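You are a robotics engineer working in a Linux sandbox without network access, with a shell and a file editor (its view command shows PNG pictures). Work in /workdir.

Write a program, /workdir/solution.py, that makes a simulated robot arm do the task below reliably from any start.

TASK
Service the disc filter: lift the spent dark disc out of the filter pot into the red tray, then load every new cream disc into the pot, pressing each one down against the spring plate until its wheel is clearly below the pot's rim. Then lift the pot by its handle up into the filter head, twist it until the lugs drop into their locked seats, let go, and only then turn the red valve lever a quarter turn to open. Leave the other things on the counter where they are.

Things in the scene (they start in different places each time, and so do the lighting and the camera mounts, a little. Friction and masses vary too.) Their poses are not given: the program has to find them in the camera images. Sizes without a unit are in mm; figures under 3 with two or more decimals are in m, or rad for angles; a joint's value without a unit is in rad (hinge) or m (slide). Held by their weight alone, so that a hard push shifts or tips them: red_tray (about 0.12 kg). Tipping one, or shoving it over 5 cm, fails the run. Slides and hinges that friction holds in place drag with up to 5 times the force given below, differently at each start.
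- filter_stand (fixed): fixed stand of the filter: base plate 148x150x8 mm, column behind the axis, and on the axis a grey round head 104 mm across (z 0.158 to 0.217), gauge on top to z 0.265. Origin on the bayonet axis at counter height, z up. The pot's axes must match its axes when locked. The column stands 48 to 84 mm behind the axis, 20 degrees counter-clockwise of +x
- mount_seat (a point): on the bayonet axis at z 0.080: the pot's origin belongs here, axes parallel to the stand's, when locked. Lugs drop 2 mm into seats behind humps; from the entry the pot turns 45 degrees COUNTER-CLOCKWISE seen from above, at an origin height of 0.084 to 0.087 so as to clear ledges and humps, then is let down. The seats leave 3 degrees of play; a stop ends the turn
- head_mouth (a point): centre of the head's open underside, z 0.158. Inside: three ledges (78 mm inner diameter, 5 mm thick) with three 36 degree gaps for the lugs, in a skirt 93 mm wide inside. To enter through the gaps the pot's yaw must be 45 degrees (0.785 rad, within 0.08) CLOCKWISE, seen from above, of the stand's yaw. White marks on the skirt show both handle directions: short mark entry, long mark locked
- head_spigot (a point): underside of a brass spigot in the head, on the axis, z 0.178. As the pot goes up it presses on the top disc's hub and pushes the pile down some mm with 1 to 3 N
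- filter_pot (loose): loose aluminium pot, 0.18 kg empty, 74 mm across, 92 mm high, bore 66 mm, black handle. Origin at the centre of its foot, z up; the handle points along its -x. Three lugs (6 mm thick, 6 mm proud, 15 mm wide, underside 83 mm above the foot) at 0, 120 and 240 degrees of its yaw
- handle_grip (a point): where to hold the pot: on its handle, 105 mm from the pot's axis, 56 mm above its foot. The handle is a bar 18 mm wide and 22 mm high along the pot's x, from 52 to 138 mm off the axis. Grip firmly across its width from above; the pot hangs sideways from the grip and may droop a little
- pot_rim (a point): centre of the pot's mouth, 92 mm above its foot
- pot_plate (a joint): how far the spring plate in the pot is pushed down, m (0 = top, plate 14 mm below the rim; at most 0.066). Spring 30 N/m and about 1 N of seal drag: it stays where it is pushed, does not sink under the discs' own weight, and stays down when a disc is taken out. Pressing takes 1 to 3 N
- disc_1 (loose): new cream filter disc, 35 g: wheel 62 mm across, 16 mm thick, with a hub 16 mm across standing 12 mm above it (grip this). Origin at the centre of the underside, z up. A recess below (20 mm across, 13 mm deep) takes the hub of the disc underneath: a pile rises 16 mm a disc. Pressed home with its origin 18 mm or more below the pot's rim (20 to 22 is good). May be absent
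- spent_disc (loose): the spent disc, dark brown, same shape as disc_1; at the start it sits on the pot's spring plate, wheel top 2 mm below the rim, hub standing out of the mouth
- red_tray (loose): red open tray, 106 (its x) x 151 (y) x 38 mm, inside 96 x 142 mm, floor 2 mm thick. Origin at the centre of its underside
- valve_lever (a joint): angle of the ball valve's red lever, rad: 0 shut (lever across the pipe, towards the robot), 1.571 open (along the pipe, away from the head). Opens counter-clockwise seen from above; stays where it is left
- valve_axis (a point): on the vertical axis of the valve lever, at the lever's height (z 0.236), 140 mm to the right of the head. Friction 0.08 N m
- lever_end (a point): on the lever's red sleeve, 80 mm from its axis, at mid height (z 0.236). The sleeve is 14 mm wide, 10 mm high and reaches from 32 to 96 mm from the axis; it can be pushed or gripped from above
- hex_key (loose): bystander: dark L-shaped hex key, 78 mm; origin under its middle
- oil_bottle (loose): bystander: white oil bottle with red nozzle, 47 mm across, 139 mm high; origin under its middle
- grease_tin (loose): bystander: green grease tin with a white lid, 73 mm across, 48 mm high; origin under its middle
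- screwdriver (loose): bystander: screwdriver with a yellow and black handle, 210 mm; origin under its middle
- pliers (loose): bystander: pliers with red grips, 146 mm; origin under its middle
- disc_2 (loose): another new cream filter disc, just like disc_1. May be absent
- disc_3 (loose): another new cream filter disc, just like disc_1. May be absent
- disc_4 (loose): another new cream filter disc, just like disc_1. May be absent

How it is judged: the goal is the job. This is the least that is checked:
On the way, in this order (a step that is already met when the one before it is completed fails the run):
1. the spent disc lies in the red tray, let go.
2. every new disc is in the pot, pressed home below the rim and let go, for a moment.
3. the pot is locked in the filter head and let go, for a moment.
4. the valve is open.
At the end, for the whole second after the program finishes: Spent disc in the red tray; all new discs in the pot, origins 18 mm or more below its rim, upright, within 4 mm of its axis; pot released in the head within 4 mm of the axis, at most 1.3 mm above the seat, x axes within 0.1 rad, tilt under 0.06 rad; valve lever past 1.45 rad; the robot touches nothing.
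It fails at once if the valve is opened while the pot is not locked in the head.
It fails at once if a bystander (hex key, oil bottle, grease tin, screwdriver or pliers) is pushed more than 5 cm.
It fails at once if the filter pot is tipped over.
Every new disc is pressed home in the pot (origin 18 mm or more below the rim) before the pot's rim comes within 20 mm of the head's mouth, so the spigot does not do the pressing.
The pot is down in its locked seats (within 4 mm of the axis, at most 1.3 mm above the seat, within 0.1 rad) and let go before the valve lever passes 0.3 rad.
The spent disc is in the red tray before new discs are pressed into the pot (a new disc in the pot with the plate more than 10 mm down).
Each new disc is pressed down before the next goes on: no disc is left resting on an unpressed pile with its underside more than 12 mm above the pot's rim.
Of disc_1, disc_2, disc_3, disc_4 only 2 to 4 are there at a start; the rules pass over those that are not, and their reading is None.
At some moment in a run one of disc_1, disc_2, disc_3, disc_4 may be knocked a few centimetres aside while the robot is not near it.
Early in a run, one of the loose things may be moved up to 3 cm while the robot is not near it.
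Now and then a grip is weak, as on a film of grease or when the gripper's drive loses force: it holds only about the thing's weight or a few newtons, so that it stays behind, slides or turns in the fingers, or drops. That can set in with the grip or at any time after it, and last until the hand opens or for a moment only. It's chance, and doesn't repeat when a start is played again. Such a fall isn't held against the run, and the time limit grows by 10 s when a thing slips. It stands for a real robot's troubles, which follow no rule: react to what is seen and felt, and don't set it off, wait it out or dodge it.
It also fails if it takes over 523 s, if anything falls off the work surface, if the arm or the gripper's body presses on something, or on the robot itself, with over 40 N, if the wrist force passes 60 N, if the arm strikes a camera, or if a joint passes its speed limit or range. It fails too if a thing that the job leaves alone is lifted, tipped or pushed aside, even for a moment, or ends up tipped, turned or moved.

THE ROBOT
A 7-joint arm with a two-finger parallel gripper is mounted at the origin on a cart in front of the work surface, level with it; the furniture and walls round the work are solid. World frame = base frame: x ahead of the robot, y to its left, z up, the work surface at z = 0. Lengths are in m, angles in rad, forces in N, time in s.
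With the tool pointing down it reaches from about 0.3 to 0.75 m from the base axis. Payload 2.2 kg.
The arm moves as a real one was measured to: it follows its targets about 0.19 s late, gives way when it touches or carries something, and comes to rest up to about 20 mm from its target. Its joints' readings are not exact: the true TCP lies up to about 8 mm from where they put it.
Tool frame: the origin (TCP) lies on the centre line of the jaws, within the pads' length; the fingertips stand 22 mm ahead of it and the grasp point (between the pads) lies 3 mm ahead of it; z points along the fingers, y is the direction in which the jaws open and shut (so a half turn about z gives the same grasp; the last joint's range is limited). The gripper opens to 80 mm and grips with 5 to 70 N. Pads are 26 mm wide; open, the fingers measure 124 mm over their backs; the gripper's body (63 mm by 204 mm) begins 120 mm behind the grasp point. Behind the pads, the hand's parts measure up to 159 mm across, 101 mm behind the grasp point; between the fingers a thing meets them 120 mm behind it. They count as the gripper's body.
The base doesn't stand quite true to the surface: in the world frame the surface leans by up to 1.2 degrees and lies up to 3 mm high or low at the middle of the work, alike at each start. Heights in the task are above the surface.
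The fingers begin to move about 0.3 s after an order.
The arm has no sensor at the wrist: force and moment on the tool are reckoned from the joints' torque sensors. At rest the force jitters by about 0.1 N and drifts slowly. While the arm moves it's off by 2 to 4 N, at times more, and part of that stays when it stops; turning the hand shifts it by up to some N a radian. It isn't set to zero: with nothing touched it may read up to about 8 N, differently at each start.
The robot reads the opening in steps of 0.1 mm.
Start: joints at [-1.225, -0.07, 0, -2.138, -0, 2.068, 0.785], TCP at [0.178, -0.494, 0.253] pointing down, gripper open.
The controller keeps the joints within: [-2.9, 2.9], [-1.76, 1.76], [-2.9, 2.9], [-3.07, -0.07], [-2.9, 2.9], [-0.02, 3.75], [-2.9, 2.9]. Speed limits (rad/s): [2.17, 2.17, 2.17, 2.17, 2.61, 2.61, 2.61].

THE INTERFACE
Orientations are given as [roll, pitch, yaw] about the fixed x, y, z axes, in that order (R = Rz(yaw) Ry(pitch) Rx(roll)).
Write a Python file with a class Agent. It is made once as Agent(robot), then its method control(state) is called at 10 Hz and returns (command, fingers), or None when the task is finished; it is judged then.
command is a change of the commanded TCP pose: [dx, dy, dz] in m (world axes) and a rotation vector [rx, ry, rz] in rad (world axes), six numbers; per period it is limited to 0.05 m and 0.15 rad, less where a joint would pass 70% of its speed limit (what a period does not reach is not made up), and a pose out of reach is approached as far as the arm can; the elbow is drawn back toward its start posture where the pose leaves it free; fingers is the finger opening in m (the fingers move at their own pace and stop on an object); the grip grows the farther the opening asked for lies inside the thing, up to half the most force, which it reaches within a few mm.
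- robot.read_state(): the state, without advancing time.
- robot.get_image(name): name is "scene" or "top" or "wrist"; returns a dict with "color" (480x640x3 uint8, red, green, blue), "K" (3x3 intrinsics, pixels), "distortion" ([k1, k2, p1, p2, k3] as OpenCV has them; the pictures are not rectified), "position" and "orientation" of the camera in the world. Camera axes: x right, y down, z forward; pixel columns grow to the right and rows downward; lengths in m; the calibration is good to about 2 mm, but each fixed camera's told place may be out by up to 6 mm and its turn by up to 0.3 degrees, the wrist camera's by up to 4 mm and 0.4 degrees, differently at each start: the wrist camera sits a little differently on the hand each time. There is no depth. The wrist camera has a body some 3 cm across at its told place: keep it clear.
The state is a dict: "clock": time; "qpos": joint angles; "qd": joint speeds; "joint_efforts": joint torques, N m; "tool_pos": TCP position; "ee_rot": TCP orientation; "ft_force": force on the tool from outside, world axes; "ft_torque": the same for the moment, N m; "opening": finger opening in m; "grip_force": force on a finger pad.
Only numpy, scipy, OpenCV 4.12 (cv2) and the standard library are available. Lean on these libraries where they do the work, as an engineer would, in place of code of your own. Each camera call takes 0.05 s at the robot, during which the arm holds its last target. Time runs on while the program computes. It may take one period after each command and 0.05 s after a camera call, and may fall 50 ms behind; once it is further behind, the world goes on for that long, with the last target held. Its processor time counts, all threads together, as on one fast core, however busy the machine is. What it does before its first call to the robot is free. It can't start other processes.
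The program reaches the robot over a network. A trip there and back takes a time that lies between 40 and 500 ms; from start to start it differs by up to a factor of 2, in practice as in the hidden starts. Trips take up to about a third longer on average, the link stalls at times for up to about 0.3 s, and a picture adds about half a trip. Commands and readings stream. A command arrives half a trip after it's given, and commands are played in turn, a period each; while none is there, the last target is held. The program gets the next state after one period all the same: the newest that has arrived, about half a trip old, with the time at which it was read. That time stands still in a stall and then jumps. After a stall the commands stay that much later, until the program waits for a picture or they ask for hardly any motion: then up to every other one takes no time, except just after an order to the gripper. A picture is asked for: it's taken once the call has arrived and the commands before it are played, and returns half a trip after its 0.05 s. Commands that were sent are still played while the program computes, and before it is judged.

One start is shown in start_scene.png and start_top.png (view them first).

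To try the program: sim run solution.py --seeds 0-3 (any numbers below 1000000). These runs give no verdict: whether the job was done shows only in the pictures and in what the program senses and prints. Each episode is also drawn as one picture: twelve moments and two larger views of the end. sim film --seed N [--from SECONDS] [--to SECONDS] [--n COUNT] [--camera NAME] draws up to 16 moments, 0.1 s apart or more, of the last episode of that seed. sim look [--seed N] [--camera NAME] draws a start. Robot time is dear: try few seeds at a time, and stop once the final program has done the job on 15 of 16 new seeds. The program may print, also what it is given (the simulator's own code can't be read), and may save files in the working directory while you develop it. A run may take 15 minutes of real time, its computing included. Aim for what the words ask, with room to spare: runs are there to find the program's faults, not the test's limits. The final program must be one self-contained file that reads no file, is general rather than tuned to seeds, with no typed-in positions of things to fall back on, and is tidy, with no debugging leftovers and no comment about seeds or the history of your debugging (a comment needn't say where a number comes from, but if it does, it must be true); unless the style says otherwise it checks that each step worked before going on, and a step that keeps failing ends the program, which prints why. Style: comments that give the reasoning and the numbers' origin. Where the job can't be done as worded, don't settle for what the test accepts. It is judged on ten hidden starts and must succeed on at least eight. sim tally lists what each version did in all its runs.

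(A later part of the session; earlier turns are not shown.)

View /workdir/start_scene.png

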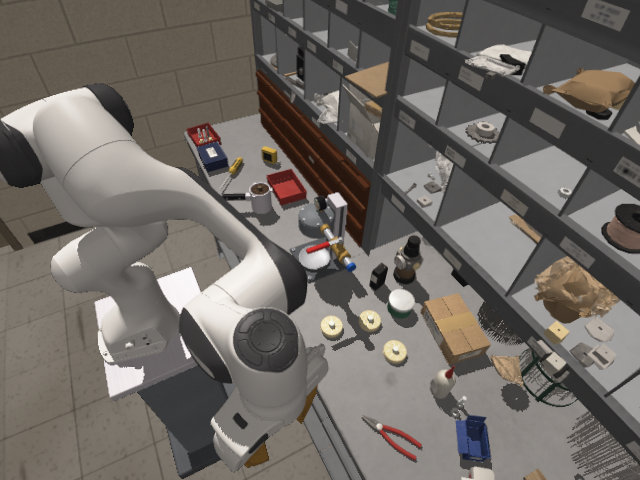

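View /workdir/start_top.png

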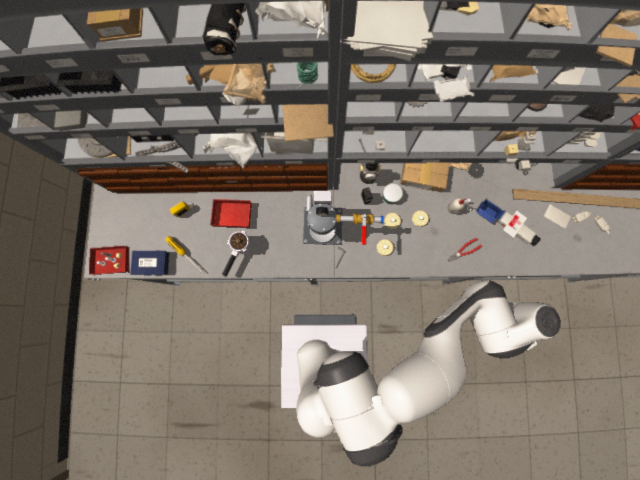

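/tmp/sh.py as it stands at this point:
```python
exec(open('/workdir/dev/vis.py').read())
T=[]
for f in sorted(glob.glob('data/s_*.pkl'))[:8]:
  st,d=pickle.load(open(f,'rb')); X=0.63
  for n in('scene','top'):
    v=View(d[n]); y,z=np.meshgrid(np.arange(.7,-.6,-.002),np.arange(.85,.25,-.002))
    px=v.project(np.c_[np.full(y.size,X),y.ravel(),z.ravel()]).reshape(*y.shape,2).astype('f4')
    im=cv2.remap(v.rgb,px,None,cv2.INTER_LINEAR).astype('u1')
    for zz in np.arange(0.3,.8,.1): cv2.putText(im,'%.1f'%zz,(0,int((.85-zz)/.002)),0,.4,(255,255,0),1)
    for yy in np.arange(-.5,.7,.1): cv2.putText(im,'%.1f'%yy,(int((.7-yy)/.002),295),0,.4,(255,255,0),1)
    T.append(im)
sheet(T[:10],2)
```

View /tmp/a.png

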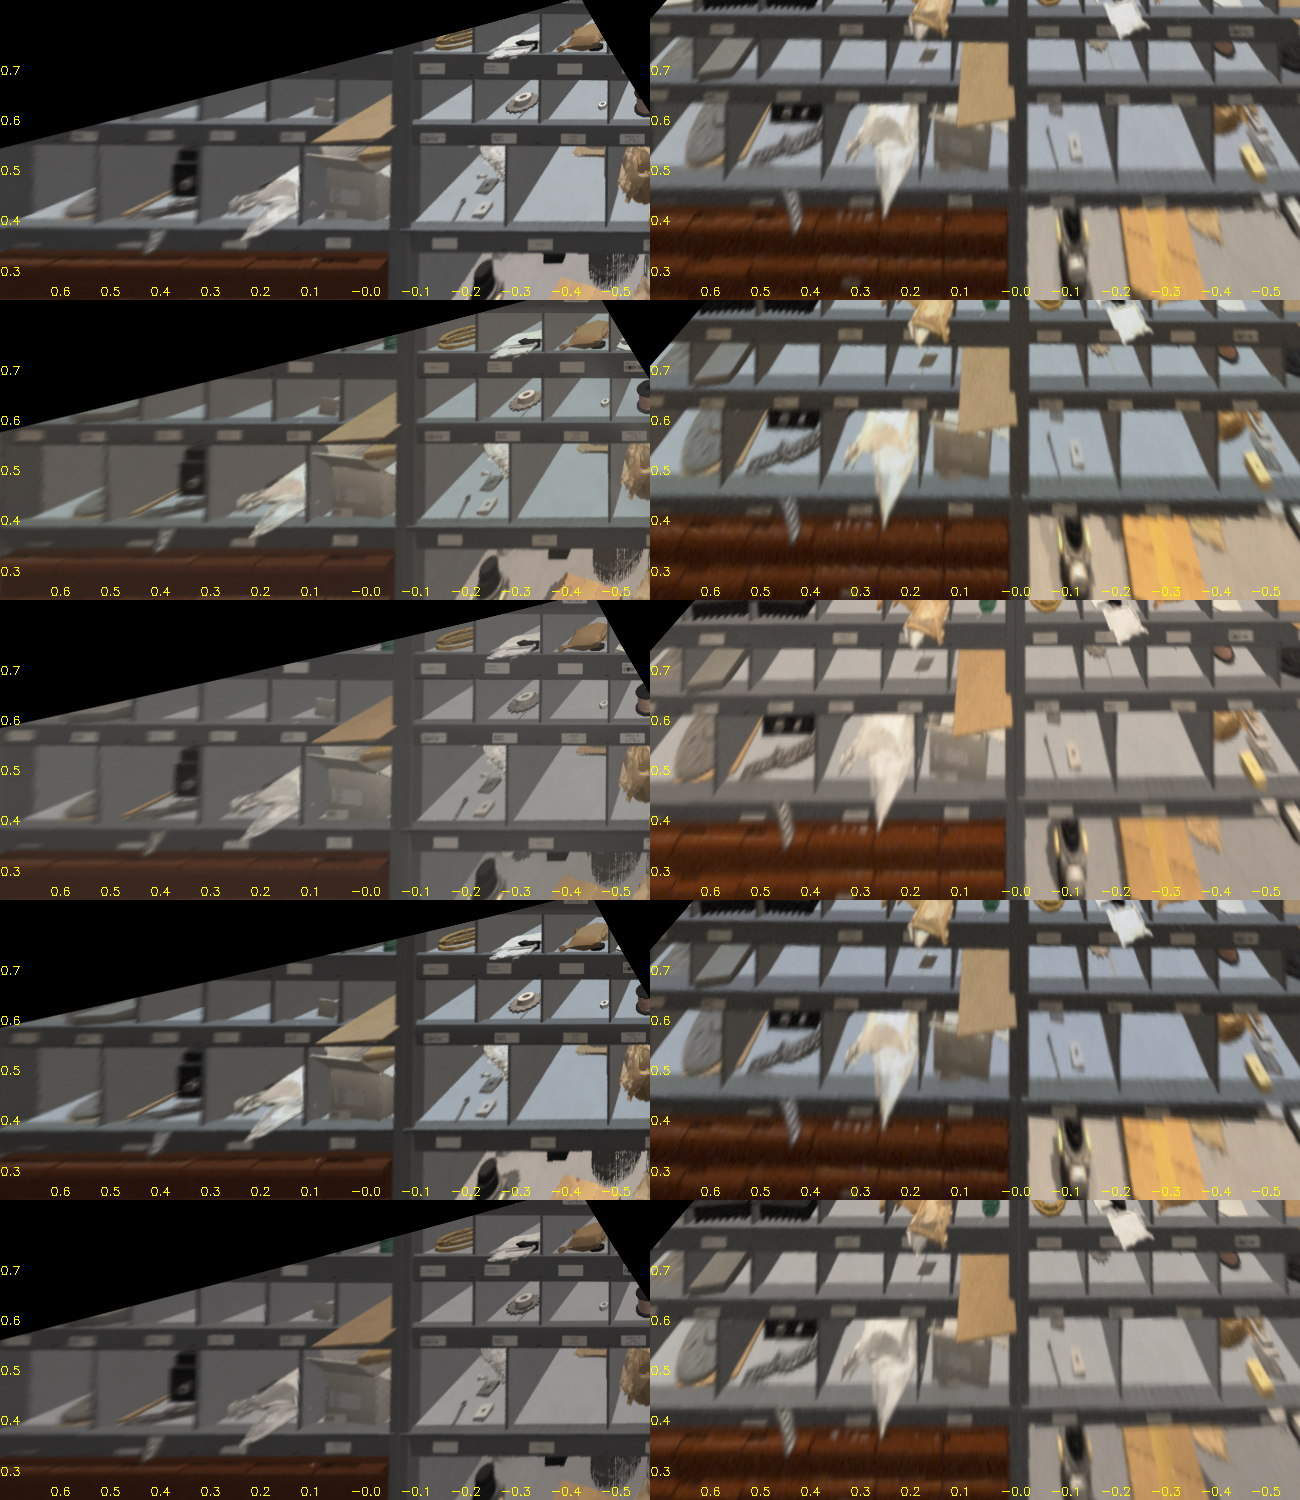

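```bash
cd /workdir && cat > /tmp/sh.py <<'E'
exec(open('/workdir/dev/vis.py').read())
T=[]
for f in sorted(glob.glob('data/s_*.pkl')):
  st,d=pickle.load(open(f,'rb'))
  v=View(d['top']); y,x=np.meshgrid(np.arange(.65,-.65,-.002),np.arange(.72,.31,-.002))
  px=v.project(np.c_[x.ravel(),y.ravel(),np.full(y.size,.02)]).reshape(*y.shape,2).astype('f4')
  im=cv2.remap(v.rgb,px,None,cv2.INTER_CUBIC).clip(0,255).astype('u1')
  for yy in np.arange(-.6,.7,.1): cv2.putText(im,'%.1f'%yy,(int((.65-yy)/.002),200),0,.35,(255,255,0),1)
  cv2.putText(im,f[7:13],(0,12),0,.45,(255,255,0),1)
  T.append(im)
sheet(T,2)
E
python3 /tmp/sh.py
```

View /tmp/a.png

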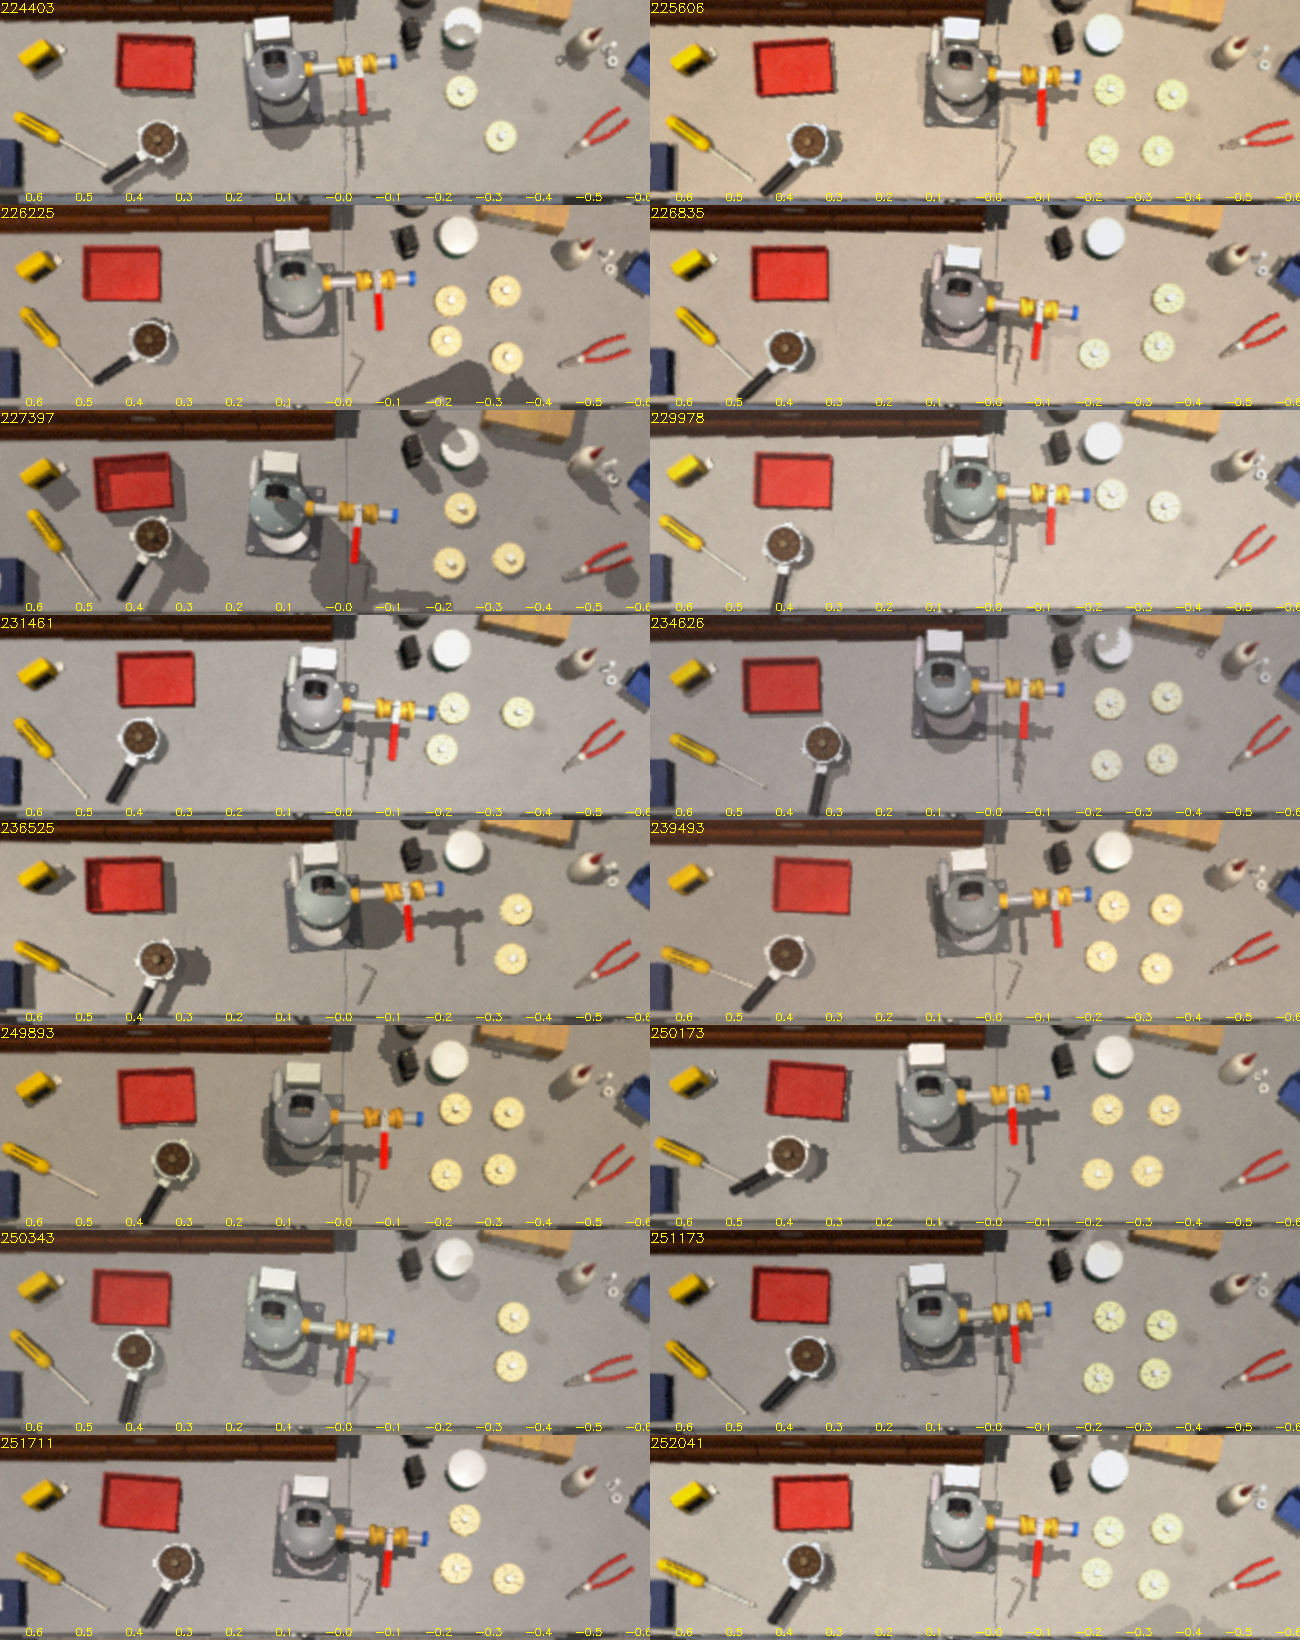

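```bash
cd /workdir && python3 dev/show.py 234626 views 208 300; python3 dev/show.py 234626 list 208 300
```

View /tmp/a.png

```text
214.1 pot_outline      [454.2 288.7   5.1] [-0.   0.  -0.2] d [ 0.4 -0.2 -0.3] 0.98 224
221.0 pot_outline      [453.6 288.8   5.3] [-0.     0.    -0.201] d [-0.6  0.1  0.3] 0.99 142
226.3 outline          [453.9 246.1  93. ] [ 0.003  0.087 -1.168] d [-0.2  0.3 -0.2] 0.93 150
233.7 stand_outline    [538.2  52.2   4.8] [ 0.005 -0.    -0.04 ] d [ 0.9  0.8 -0.2] 0.77 151
259.1 handle_outline   [537.4  52.2  82.8] [ 0.004 -0.005 -0.388] d [-0.7  0.3 -2. ] 0.15 60
264.6 pot_outline      [460.2 330.2   5.7] [-0.    -0.    -2.514] d [ 0.5 -0.1  0.3] 0.09 195
267.9 pot_outline      [459.8 320.5   5.6] [-0.   -0.   -2.43] d [ 0.2 -0.3  0.2] 0.11 194
271.1 pot_outline      [462.4 331.7   5. ] [-0.    -0.    -2.503] d [-1.5  0.9 -0.4] 0.12 186
274.4 pot_outline      [462.6 332.    5.1] [-0.    -0.    -2.507] d [-1.2  1.1 -0.2] 0.09 184
```

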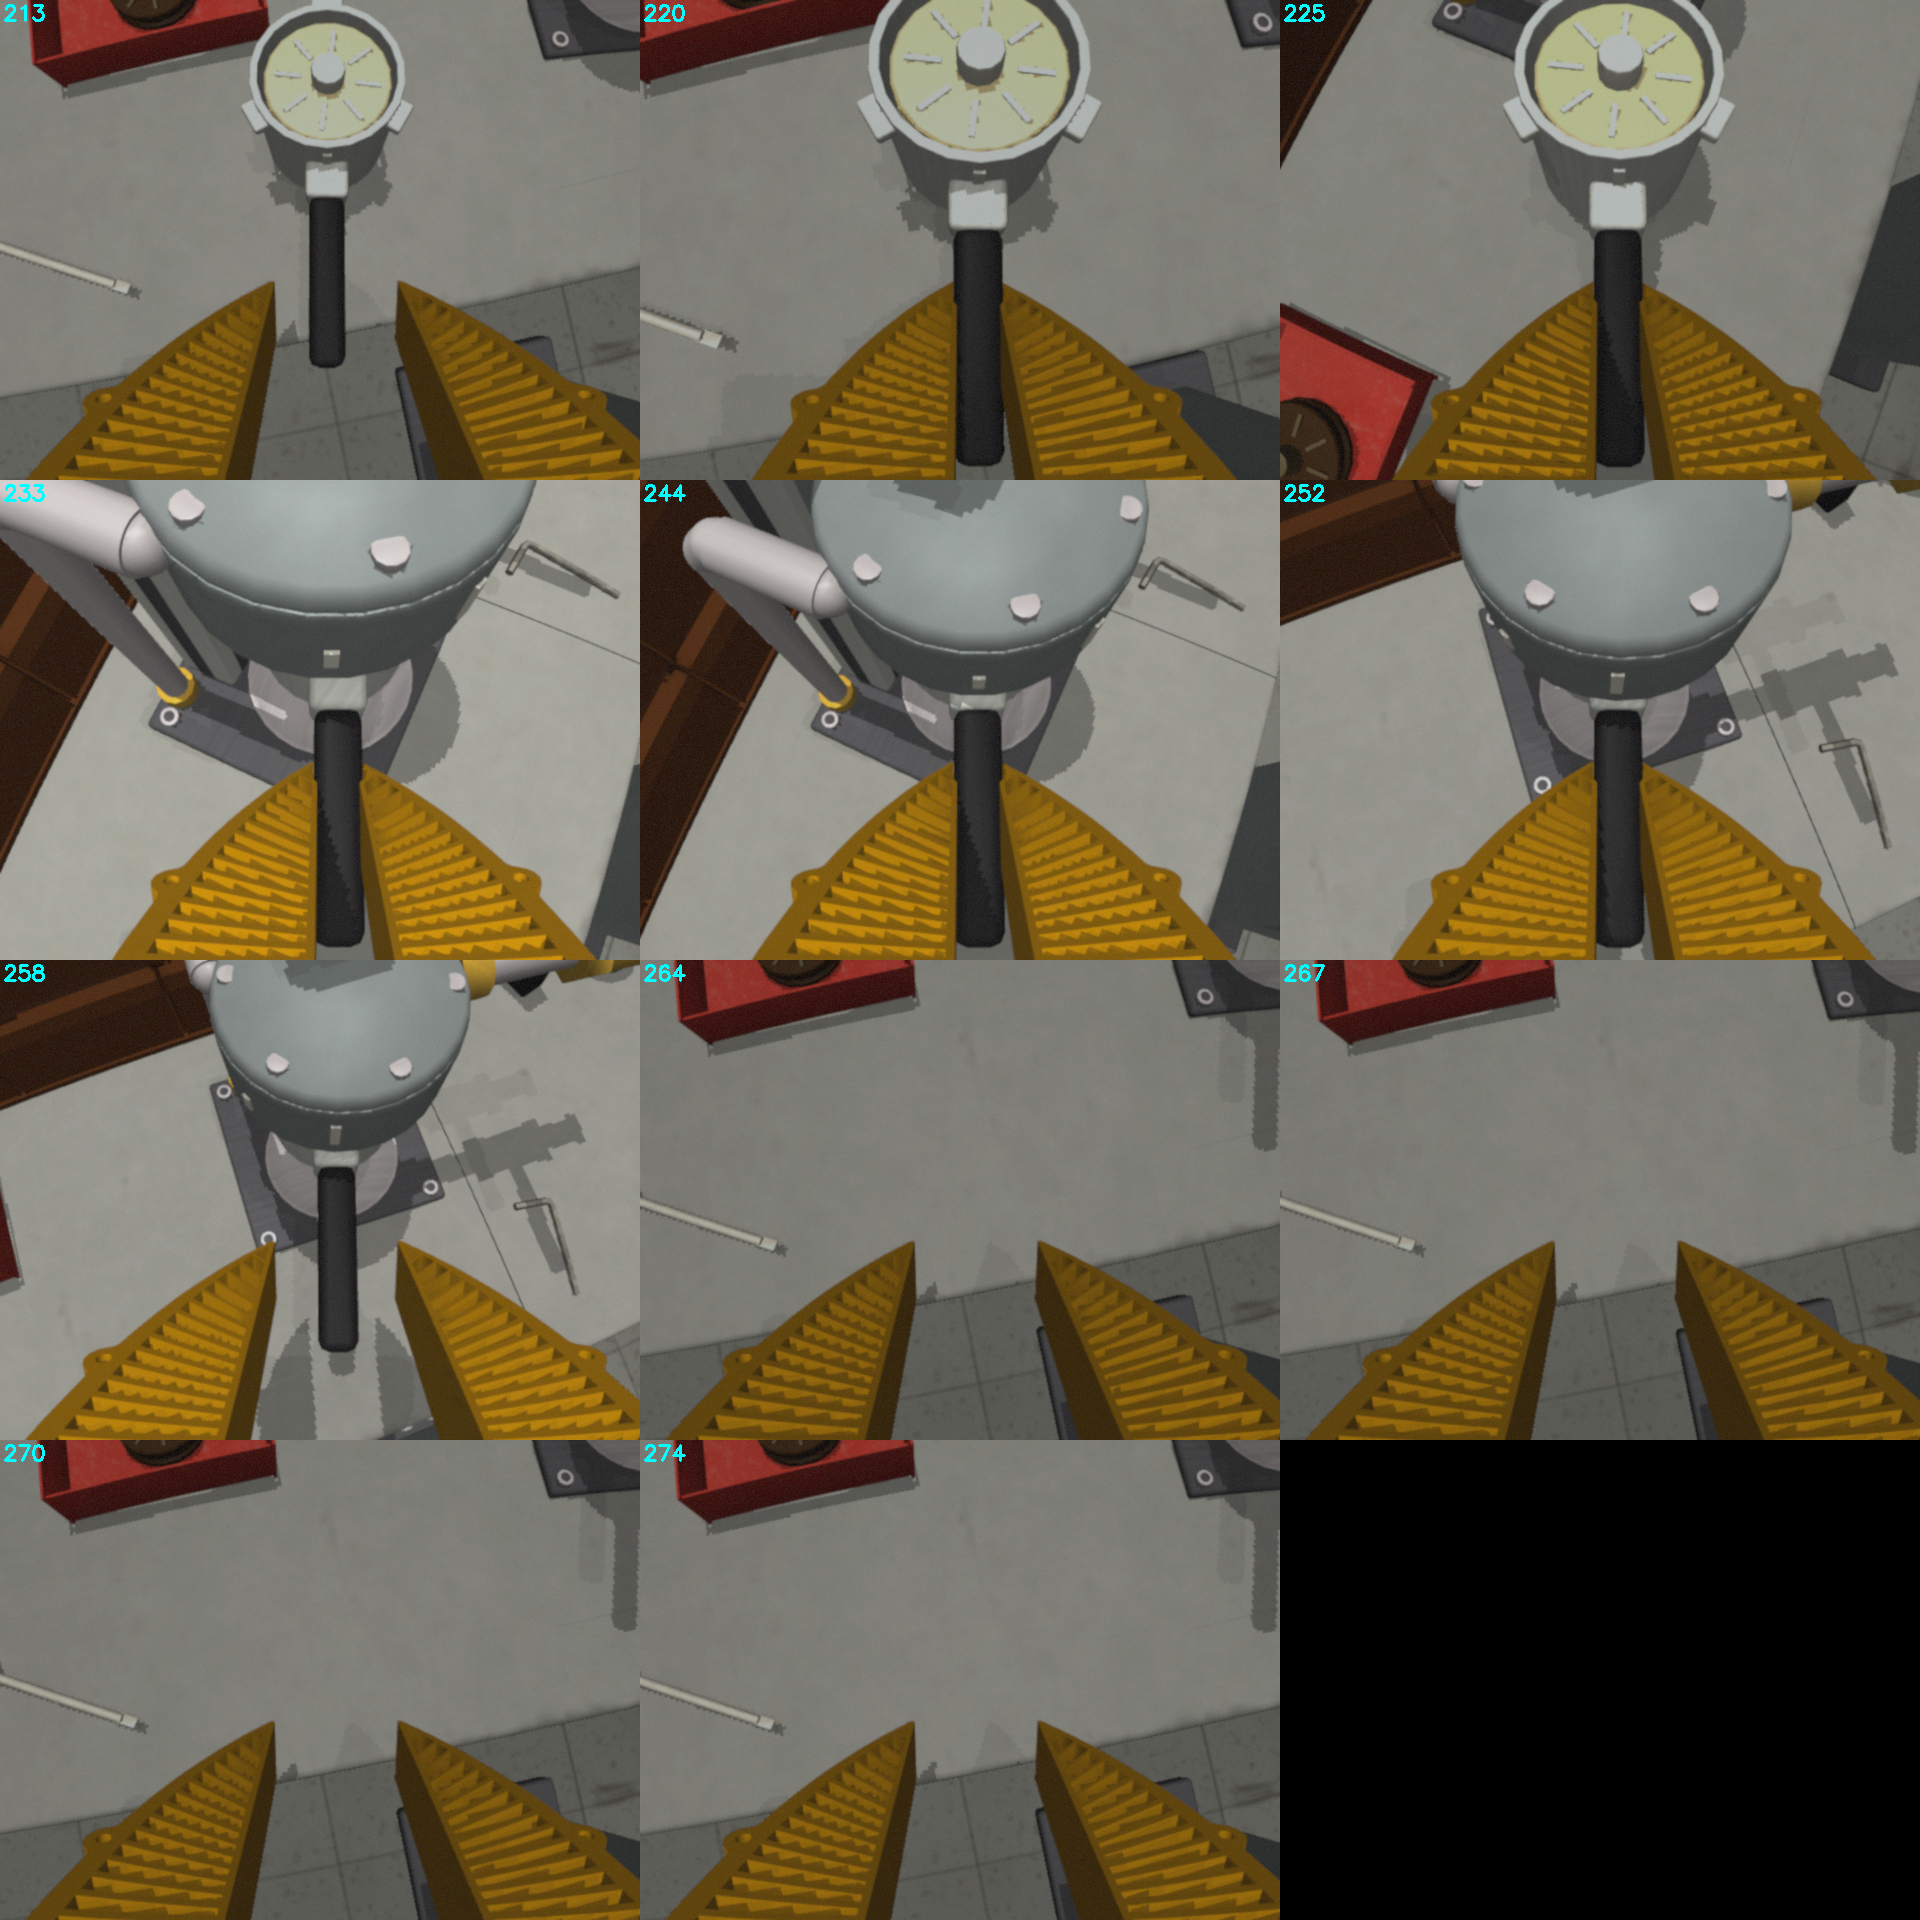

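```bash
cd /workdir && python3 dev/show.py 234626 log 235 258 6 | cut -c1-125; python3 dev/show.py 226835 log 222 266 8 | cut -c1-135; python3 dev/show.py 234626 list 10 125 | cut -c1-110; python3 dev/show.py 234626 views 12 122
```

View /tmp/a.png

```text
235.6 [503.3 135.5 124. ] e [ 0.5 -0.9 -0.4] [-1 -1 -1] b [ 2.6 -2.5  2. ] F [-2.1  2.8 -5. ] 15.7 35 lock_pot/settle/follow
236.2 [503.3 135.5 124. ] e [ 0.5 -0.8 -0.3] [ 0 -1 -1] b [ 2.4 -2.2  2.1] F [-1.9  2.7 -5.2] 15.7 35 lock_pot/settle/follow
236.8 [503.3 135.5 124. ] e [ 0.5 -0.8 -0.2] [ 0 -1 -1] b [ 2.3 -1.9  2.1] F [-2.3  2.3 -5.3] 15.7 35 lock_pot/settle/follow
237.4 [503.3 135.5 124. ] e [ 0.6 -0.8 -0.2] [ 0 -1 -1] b [ 2.1 -1.6  2.1] F [-2.2  2.2 -5.6] 15.7 35 lock_pot/settle/follow
238.0 [503.3 135.5 124. ] e [ 0.5 -0.8 -0.1] [ 0 -1 -1] b [ 1.9 -1.3  2.1] F [-2.2  2.5 -5.4] 15.7 35 lock_pot/settle/follow
238.6 [503.3 135.5 126.9] e [ 0.6 -0.7 -3. ] [ 0 -1 -1] b [ 1.9 -1.3  2.1] F [-2.1  2.6 -5.5] 15.7 35 lock_pot/push/follow
239.2 [503.3 135.4 132.8] e [ 0.4 -0.4 -8.4] [ 0 -1 -1] b [ 1.9 -1.3  2.1] F [-2.   2.2 -5.9] 15.7 35 lock_pot/push/follow
239.8 [503.3 135.4 138.7] e [ 0.2  0.1 -9. ] [ 2 -1 -2] b [ 1.9 -1.3  2.1] F [-0.7  2.8 -6.2] 15.7 35 lock_pot/push/follow
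240.3 [503.3 135.4 144.6] e [ 0.2  0.3 -9.4] [ 2  0 -2] b [ 1.9 -1.3  2.1] F [-1.8  3.5 -6.6] 15.7 35 lock_pot/push/follow
241.0 [503.3 135.4 149.3] e [ 0.1  0.3 -7.7] [ 1 -1 -2] b [ 1.9 -1.3  2.2] F [-1.   2.7 -6.8] 15.7 35 lock_pot/push/follow
241.5 [503.3 135.4 149.5] e [-0.3  0.8 -3.8] [ 3  0 -1] b [ 1.9 -1.3  2.3] F [-1.1  2.7 -8. ] 15.7 35 lock_pot/push/follow
242.2 [503.3 135.4 149.5] e [-0.6  0.7 -2.2] [ 4  1 -1] b [ 1.9 -1.3  3.7] F [-1.3  2.3 -7.9] 15.7 35 lock_pot/push/follow
242.8 [503.3 135.4 149.5] e [-0.6  0.6 -1.4] [ 2  1 -1] b [ 1.9 -1.3  4.2] F [-1.2  2.6 -7.4] 15.7 35 lock_pot/push/follow
243.3 [503.3 135.4 149.5] e [-0.6  0.6 -0.6] [ 2  1 -1] b [ 1.9 -1.3  4.3] F [-1.7  3.1 -7.5] 15.7 35 lock_pot/look/hold/foll
244.8 [501.  134.3 149.5] e [ 1.7  1.6 -0.2] [  2   1 -29] b [ 1.9 -1.3  4.3] F [-1.5  3.2 -7.6] 15.7 35 lock_pot/follow
245.4 [494.1 130.9 149.4] e [8.2 4.6 0.1] [   0    1 -107] b [ 1.9 -1.3  4.3] F [-2.4  4.2 -7.2] 15.7 35 lock_pot/follow
246.0 [487.7 127.  149.4] e [8.6 5.2 0.7] [  -9   14 -104] b [ 1.9 -1.3  4.1] F [-1.7  4.4 -6. ] 15.7 35 lock_pot/follow
246.6 [481.5 122.5 149.4] e [9.  6.5 0. ] [  -9    8 -113] b [ 1.9 -1.3  4. ] F [-0.7  5.  -4.8] 15.7 35 lock_pot/follow
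247.2 [475.8 117.5 149.4] e [ 8.6  6.8 -0.2] [  -2    8 -108] b [ 1.9 -1.3  4. ] F [-1.6  4.  -4.2] 15.7 35 lock_pot/follow
247.8 [470.5 112.1 149.3] e [ 8.   8.  -0.2] [   1    7 -109] b [ 1.9 -1.3  4.1] F [-2.3  5.8 -5.4] 15.7 35 lock_pot/follow
248.4 [465.6 106.2 149.3] e [7.6 8.7 0.4] [   3    3 -105] b [ 1.9 -1.3  4. ] F [-3.2  6.8 -5.2] 15.7 35 lock_pot/follow
249.0 [461.3  99.9 149.3] e [6.8 9.  0.5] [   3    2 -104] b [ 1.9 -1.3  3.8] F [-2.2  6.  -6.3] 15.7 35 lock_pot/follow
249.6 [457.5  93.3 149.2] e [5.8 9.3 0.4] [   2    3 -108] b [ 1.9 -1.3  3.8] F [-3.1  3.7 -4. ] 15.7 35 lock_pot/follow
250.2 [454.3  86.5 149.2] e [4.9 9.7 0.3] [   2    3 -111] b [ 1.9 -1.3  3.7] F [-2.8  4.5 -4.3] 15.7 35 lock_pot/follow
250.8 [453.4  84.1 149.2] e [2.1 5.3 0.2] [  2   3 -55] b [ 1.9 -1.3  3.7] F [-2.4  4.7 -3.8] 15.7 35 lock_pot/hold/follow
251.4 [453.4  84.1 149.2] e [-0.8 -0.3  0.1] [ 2  2 12] b [ 1.9 -1.3  3.7] F [-3.4  4.9 -4.2] 15.7 35 lock_pot/hold/follow
252.0 [453.4  84.1 149.1] e [-0.9 -0.5  0.2] [-1  0 14] b [ 1.9 -1.3  3.7] F [-2.9  4.7 -4.2] 15.7 35 lock_pot/move/follow
253.5 [453.4  84.1 146.4] e [-0.9 -0.5  2.7] [-1  1 14] b [ 1.9 -1.3  3.7] F [-2.7  4.9 -3.8] 15.7 35 lock_pot/move/follow
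254.1 [453.4  84.1 143.8] e [-2.8 -0.5  1.1] [-1  6 15] b [ 1.9 -1.3  3.7] F [-2.6  3.7 -2.8] 15.7 35 lock_pot/move/follow
254.7 [453.4  84.1 143.7] e [-2.5 -0.8 -0.6] [-3  4 16] b [ 1.9 -1.3  3.7] F [-3.5  3.4 -2. ] 15.7 35 lock_pot/hold/follow
255.3 [453.4  84.1 143.7] e [-2.4 -0.9 -0.8] [-3  3 16] b [ 1.9 -1.3  3.7] F [-3.8  3.4 -1.7] 15.7 35 lock_pot/let_go/hold/fo
255.9 [453.4  84.1 143.7] e [-2.4 -0.8 -0.9] [-2  3 15] b [ 1.9 -1.3  3.7] F [-4.   3.5 -1.7] 15.7 35 lock_pot/let_go/hold/fo
256.5 [453.4  84.1 143.7] e [-0.7  0.6  2.2] [ 0 -4 19] b [ 1.9 -1.3  3.7] F [-4.8  3.  -1.3] 41.4 0 lock_pot/let_go/hold/fol
257.1 [443.4  87.8 163.2] e [ 10.   -3.1 -16.4] [ 0 -6 19] b [ 0.1 -0.3 -1.9] F [-3.9  2.7 -2.5] 50.0 0 lock_pot/move/follow
257.6 [431.4  92.2 186.6] e [ 18.3  -5.4 -40.2] [0 7 9] b [ 0.1 -0.3 -1.9] F [-3.2  3.6 -0.3] 50.0 0 lock_pot/move/follow
222.2 [466.6 112.6 149.5] e [-0.5  1.9 -3.8] [3 4 2] b [ 1.7 -2.8  6.5] F [-0.5 -2.5 -6.4] 15.7 35 lock_pot/push/follow
223.0 [466.6 112.6 149.5] e [-0.3  1.9 -2.8] [2 2 2] b [ 1.7 -2.8  8.6] F [-0.  -2.3 -6.9] 15.7 35 lock_pot/push/follow
223.8 [466.6 112.6 149.5] e [-0.1  1.8 -0.2] [3 0 1] b [ 1.7 -2.8  8.6] F [ 0.3 -1.7 -6.8] 15.7 35 lock_pot/push/follow
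224.6 [466.6 112.6 149.5] e [-0.1  1.6  0.1] [ 1 -1  1] b [ 1.7 -2.8  8.6] F [-0.1 -1.9 -6.8] 15.7 35 lock_pot/push/follow
225.4 [466.6 112.6 149.5] e [-0.   1.4  0.3] [ 0 -2  1] b [ 1.7 -2.8  8.5] F [-0.5 -1.7 -6.8] 15.7 35 lock_pot/push/follow
226.2 [466.6 112.6 149.5] e [0.  1.5 0.5] [ 0 -2  1] b [ 1.7 -2.8  8.4] F [-0.2 -1.7 -6.9] 15.7 35 lock_pot/push/follow
227.8 [465.2 112.1 149.5] e [1.2 1.6 0.3] [ -1  -2 -16] b [ 1.7 -2.8  8.2] F [-0.1 -1.8 -6.4] 15.7 35 lock_pot/follow
228.6 [456.1 108.3 149.5] e [8.2 4.6 0.3] [  -1    1 -100] b [ 1.7 -2.8  8.1] F [ 0.7 -1.9 -6.3] 15.7 35 lock_pot/follow
229.4 [447.3 103.4 149.5] e [8.6 5.6 0.2] [  -3    2 -108] b [ 1.7 -2.8  8.1] F [ 1.7 -1.3 -5.3] 15.7 35 lock_pot/follow
230.2 [439.1  97.5 149.6] e [7.6 6.3 0. ] [  -4    4 -105] b [ 1.7 -2.8  8.1] F [ 0.9 -1.1 -5.8] 15.7 35 lock_pot/follow
231.0 [431.5  90.8 149.6] e [ 6.8  7.4 -0.1] [  -4    4 -106] b [ 1.7 -2.8  8.1] F [ 0.3 -0.6 -5.3] 15.7 35 lock_pot/follow
231.8 [424.8  83.2 149.6] e [ 5.6  8.2 -0.2] [  -4    4 -103] b [ 1.7 -2.8  8.2] F [-0.5 -2.1 -6. ] 15.7 35 lock_pot/follow
232.6 [419.   75.  149.6] e [ 4.8  8.8 -0.4] [  -4    3 -104] b [ 1.7 -2.8  8.3] F [ 0.  -1.1 -6.5] 15.7 35 lock_pot/follow
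233.4 [414.2  66.3 149.6] e [ 3.7  9.5 -0.5] [  -7    3 -105] b [ 1.7 -2.8  8.4] F [-0.5 -2.3 -6.6] 15.7 35 lock_pot/follow
234.2 [413.5  65.  149.6] e [-1.   2.3 -0.4] [ -6   3 -15] b [ 1.7 -2.8  8.7] F [-1.2 -2.6 -6.4] 15.7 35 lock_pot/hold/follow
235.0 [413.5  65.  149.6] e [-2.1  1.  -0. ] [-4  2 -5] b [ 1.7 -2.8  8.7] F [-1.2 -4.2 -6.4] 15.7 35 lock_pot/look/hold/follow
236.5 [413.5  65.  146.3] e [-2.2  1.1  2.8] [-1  1 -3] b [ 1.7 -2.8  8.7] F [ 0.  -4.5 -5.4] 15.7 35 lock_pot/move/follow
237.3 [413.5  65.  144.1] e [-2.   1.1  1.5] [ 1  3 -1] b [ 1.7 -2.8  8.7] F [-2.4 -4.9 -1.6] 15.7 35 lock_pot/hold/follow
238.1 [413.5  65.  144.1] e [-1.9  1.   0.6] [0 2 0] b [ 1.7 -2.8  8.7] F [-3.  -5.6 -1.6] 15.7 35 lock_pot/hold/follow
238.9 [413.5  65.  144.1] e [-1.9  0.9  0.6] [-1  1  0] b [ 1.7 -2.8  8.7] F [-3.  -5.7 -2. ] 15.7 35 lock_pot/let_go/hold/follow
239.7 [407.2  67.9 159.3] e [  5.8  -1.5 -11.5] [-1 -7  2] b [ 0.2 -0.9 -2.3] F [-3.7 -5.7 -2.4] 50.0 0 lock_pot/move/follow
240.5 [394.5  73.8 189.5] e [  8.4  -3.6 -36.9] [-6 25 -7] b [ 0.2 -0.9 -2.3] F [-2.9 -4.1 -3.7] 50.0 0 lock_pot/move/follow
242.0 [394.5  73.8 275.7] e [ -0.8   1.  -92.8] [-12  16  -7] b [ 0.2 -0.9 -2.3] F [-2.2 -3.5 -0.7] 50.0 0 pen_valve/travel/move/follow
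242.8 [396.7  13.3 336.8] e [  2.3  61.8 -48.3] [ -48  -88 -282] b [ 0.2 -0.9 -2.3] F [-1.5 -4.8 -2.5] 50.0 0 pen_valve/travel/move/fol
243.6 [ 401.  -107.7  356.7] e [ -8.5 108.9 -31. ] [   6 -180 -500] b [ 0.2 -0.9 -2.3] F [-1.9 -3.  -2. ] 50.0 0 pen_valve/travel/move/
244.4 [ 403.4 -175.1  370.3] e [ -6.8  57.7 -18. ] [  30  -94 -251] b [ 0.2 -0.9 -2.3] F [-1.9 -4.8 -0.3] 50.0 0 /travel/arrive/settle/
245.2 [ 403.4 -175.1  370.3] e [-1.3  4.9 -7.6] [-16   0   0] b [ 0.7 -2.7  1.8] F [-0.7 -9.   1.1] 50.0 0 /travel/arrive/settle/follow
246.0 [ 403.4 -175.1  370.3] e [-1.6  1.  -2.7] [-9  3 -1] b [ 2.4 -4.4  4.1] F [-0.5 -7.5 -1.6] 50.0 0 /travel/arrive/settle/follow
246.8 [ 403.4 -175.1  370.3] e [-0.4  0.4 -1.7] [-3  4  1] b [ 2.5 -4.5  5.2] F [-1.2 -7.8 -1.9] 50.0 0 /travel/arrive/settle/follow
247.6 [ 403.4 -175.1  370.3] e [ 0.2 -0.4 -0. ] [-3  3  0] b [ 2.4 -4.4  5.3] F [-1.2 -7.8 -2.4] 50.0 0 /travel/arrive/settle/follow
249.2 [ 402.8 -166.3  360.2] e [ 0.8 -9.2 10.3] [ -1   3 105] b [-0.   0.1 -0. ] F [-1.  -8.2 -2.2] 50.0 0 open_valve/move/follow
250.0 [ 399.5 -113.3  299.6] e [  6.2 -46.   53.1] [  5   2 548] b [-0.   0.1 -0. ] F [-0.2 -7.7  0.7] 50.0 0 open_valve/move/follow
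250.8 [ 399.2 -108.9  280. ] e [ 1.9 -0.6 16.2] [ 2  8 39] b [-0.   0.1 -0. ] F [-0.4 -6.8  0.2] 50.0 0 open_valve/push/follow
251.6 [ 399.2 -108.9  255.3] e [ 0.5 -0.2 22. ] [0 4 1] b [-0.   0.1 -0. ] F [-0.3 -4.6  0.7] 50.0 0 open_valve/push/follow
252.3 [ 399.2 -108.9  254.6] e [0.3 0.  0.6] [0 5 0] b [-0.2 -0.1  0.2] F [-0.8 -4.9  1.2] 50.0 0 open_valve/push/follow
253.2 [ 399.2 -108.9  254.6] e [ 0.2 -1.4  0.4] [-3  4  1] b [-0.2  1.  -0. ] F [-0.8 -4.   0.3] 50.0 0 open_valve/grip/hold/follow
253.9 [ 399.2 -108.9  254.6] e [ 0.3  0.1 -0. ] [-2  3  2] b [-0.3  1.  -0. ] F [-0.9 -4.1  0.1] 9.9 35 open_valve/grip/hold/follow
254.8 [ 398.8 -121.4  254.6] e [ 0.7 12.6 -0. ] [  -2    2 -154] b [-0.3  1.  -0. ] F [-1.  -3.8  0. ] 9.9 35 open_valve/follow
255.6 [ 403.8 -145.8  254.5] e [-4.5 24.4 -0.1] [   1   -3 -291] b [-0.3  1.  -0. ] F [-0.  -4.4 -1.3] 9.9 35 open_valve/follow
256.4 [ 416.1 -167.5  254.5] e [-11.5  22.1  -0. ] [   1   -4 -293] b [-0.3  1.  -0. ] F [-1.2 -3.6 -3.2] 9.9 35 open_valve/follow
257.2 [ 434.5 -184.3  254.4] e [-17.6  17.8  -0. ] [   0   -4 -293] b [-0.3  1.  -0. ] F [-0.6 -5.4 -1.5] 9.9 35 open_valve/follow
258.0 [ 457.1 -194.7  254.3] e [-21.9  11.6   0. ] [  -4   -4 -292] b [-0.3  1.  -0. ] F [-2.  -7.5 -1.4] 9.9 35 open_valve/follow
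258.8 [ 472.5 -197.4  254.2] e [-14.7   4.1   0. ] [  -3   -7 -177] b [-0.3  1.  -0. ] F [-1.  -8.3 -1.8] 9.9 35 open_valve/follow
259.6 [ 472.5 -197.4  254.2] e [-2.1  1.5 -0. ] [ 0 -2 -9] b [ 0.1  0.1 -0. ] F [-1.5 -8.8 -0.8] 9.9 35 pen_valve/let_go/hold/follow
260.2 [ 472.5 -197.4  254.2] e [-2.2  1.4 -0. ] [  0   0 -10] b [ 1.5 -0.6 -0. ] F [-1.6 -8.5 -1. ] 9.9 35 pen_valve/let_go/hold/follow
261.2 [ 472.5 -197.4  299.2] e [  1.   -0.7 -44.3] [-2  0  4] b [-0.3  0.3 -0.1] F [-0.4 -7.8 -0.8] 50.0 0 open_valve/move/follow
262.0 [ 439.4 -186.8  361.5] e [ 34.3 -11.  -66.2] [ -1  -1 393] b [-0.3  0.3 -0.1] F [ 1.  -8.2 -3.1] 50.0 0 open_valve/move/follow
262.8 [ 403.4 -175.1  370.3] e [ 41.4 -14.8  -8.5] [ -1   3 460] b [-0.3  0.3 -0.1] F [ 1.2 -9.1 -0.8] 50.0 0 open_valve/look/hold/foll
 15.3 pot_outline      [456.9 285.    4.7] [-0.    -0.    -0.201] d [ 0.2 -0.1 -0.3] 0.81 189
 17.5 pot_outline      [457.1 285.1   5.3] [-0.    -0.    -0.203] d [0.2 0.1 0.6] 0.83 418
 27.2 tray_outline     [588.8 380.8   5.7] [-0.     0.     0.018] d [0.6 0.2 0.4] 0.88 69
 33.6 disc_outline     [590.2 379.7   8.2] [-0.     0.     0.018] d [0.  0.3 0.5] 1.00 75
 42.5 disc_outline     [ 417.8 -264.4    6.9] [-0.  0. -0.] d [0.6 0.1 1.6] 1.00 90
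 56.5 disc_outline     [430.6 216.  117.7] [-0.013 -0.002  1.207] d [ 0.1 -0.1 -0.8] 1.00 54
 56.5 pot_outline      [454.8 284.9   4.5] [-0.     0.    -0.201] d [-0.3 -0.  -0.8] 0.97 231
 75.7 pot_outline      [455.  284.9   5.4] [-0.   0.  -0.2] d [0.1 0.  0.9] 0.85 454
 75.7 stacked_outline  [454.4 284.6  76.6] [ 0.003  0.012 -0.2  ] d [0.  0.  0.7] 0.77 188
 84.7 disc_outline     [ 427.8 -377.3    7.5] [-0.001  0.    -0.   ] d [ 0.6 -0.2  2.1] 1.00 90
 99.8 disc_outline     [428.4 215.8 117.7] [-0.013 -0.006  1.205] d [ 0.  -0.  -0.8] 1.00 54
 99.8 pot_outline      [454.9 284.9   4.6] [-0.     0.    -0.201] d [-0.1  0.  -0.9] 0.97 231
 99.8 hub_outline      [454.8 285.   75. ] [-0.     0.    -0.201] d [ 0.5  0.3 -0. ] 0.41 32
119.5 pot_outline      [455.  284.9   5.5] [-0.   0.  -0.2] d [ 0.1 -0.   0.9] 0.85 454
119.5 stacked_outline  [454.6 284.9  76.7] [ 0.006  0.014 -0.2  ] d [ 0.1 -0.1  0.8] 0.78 188
```

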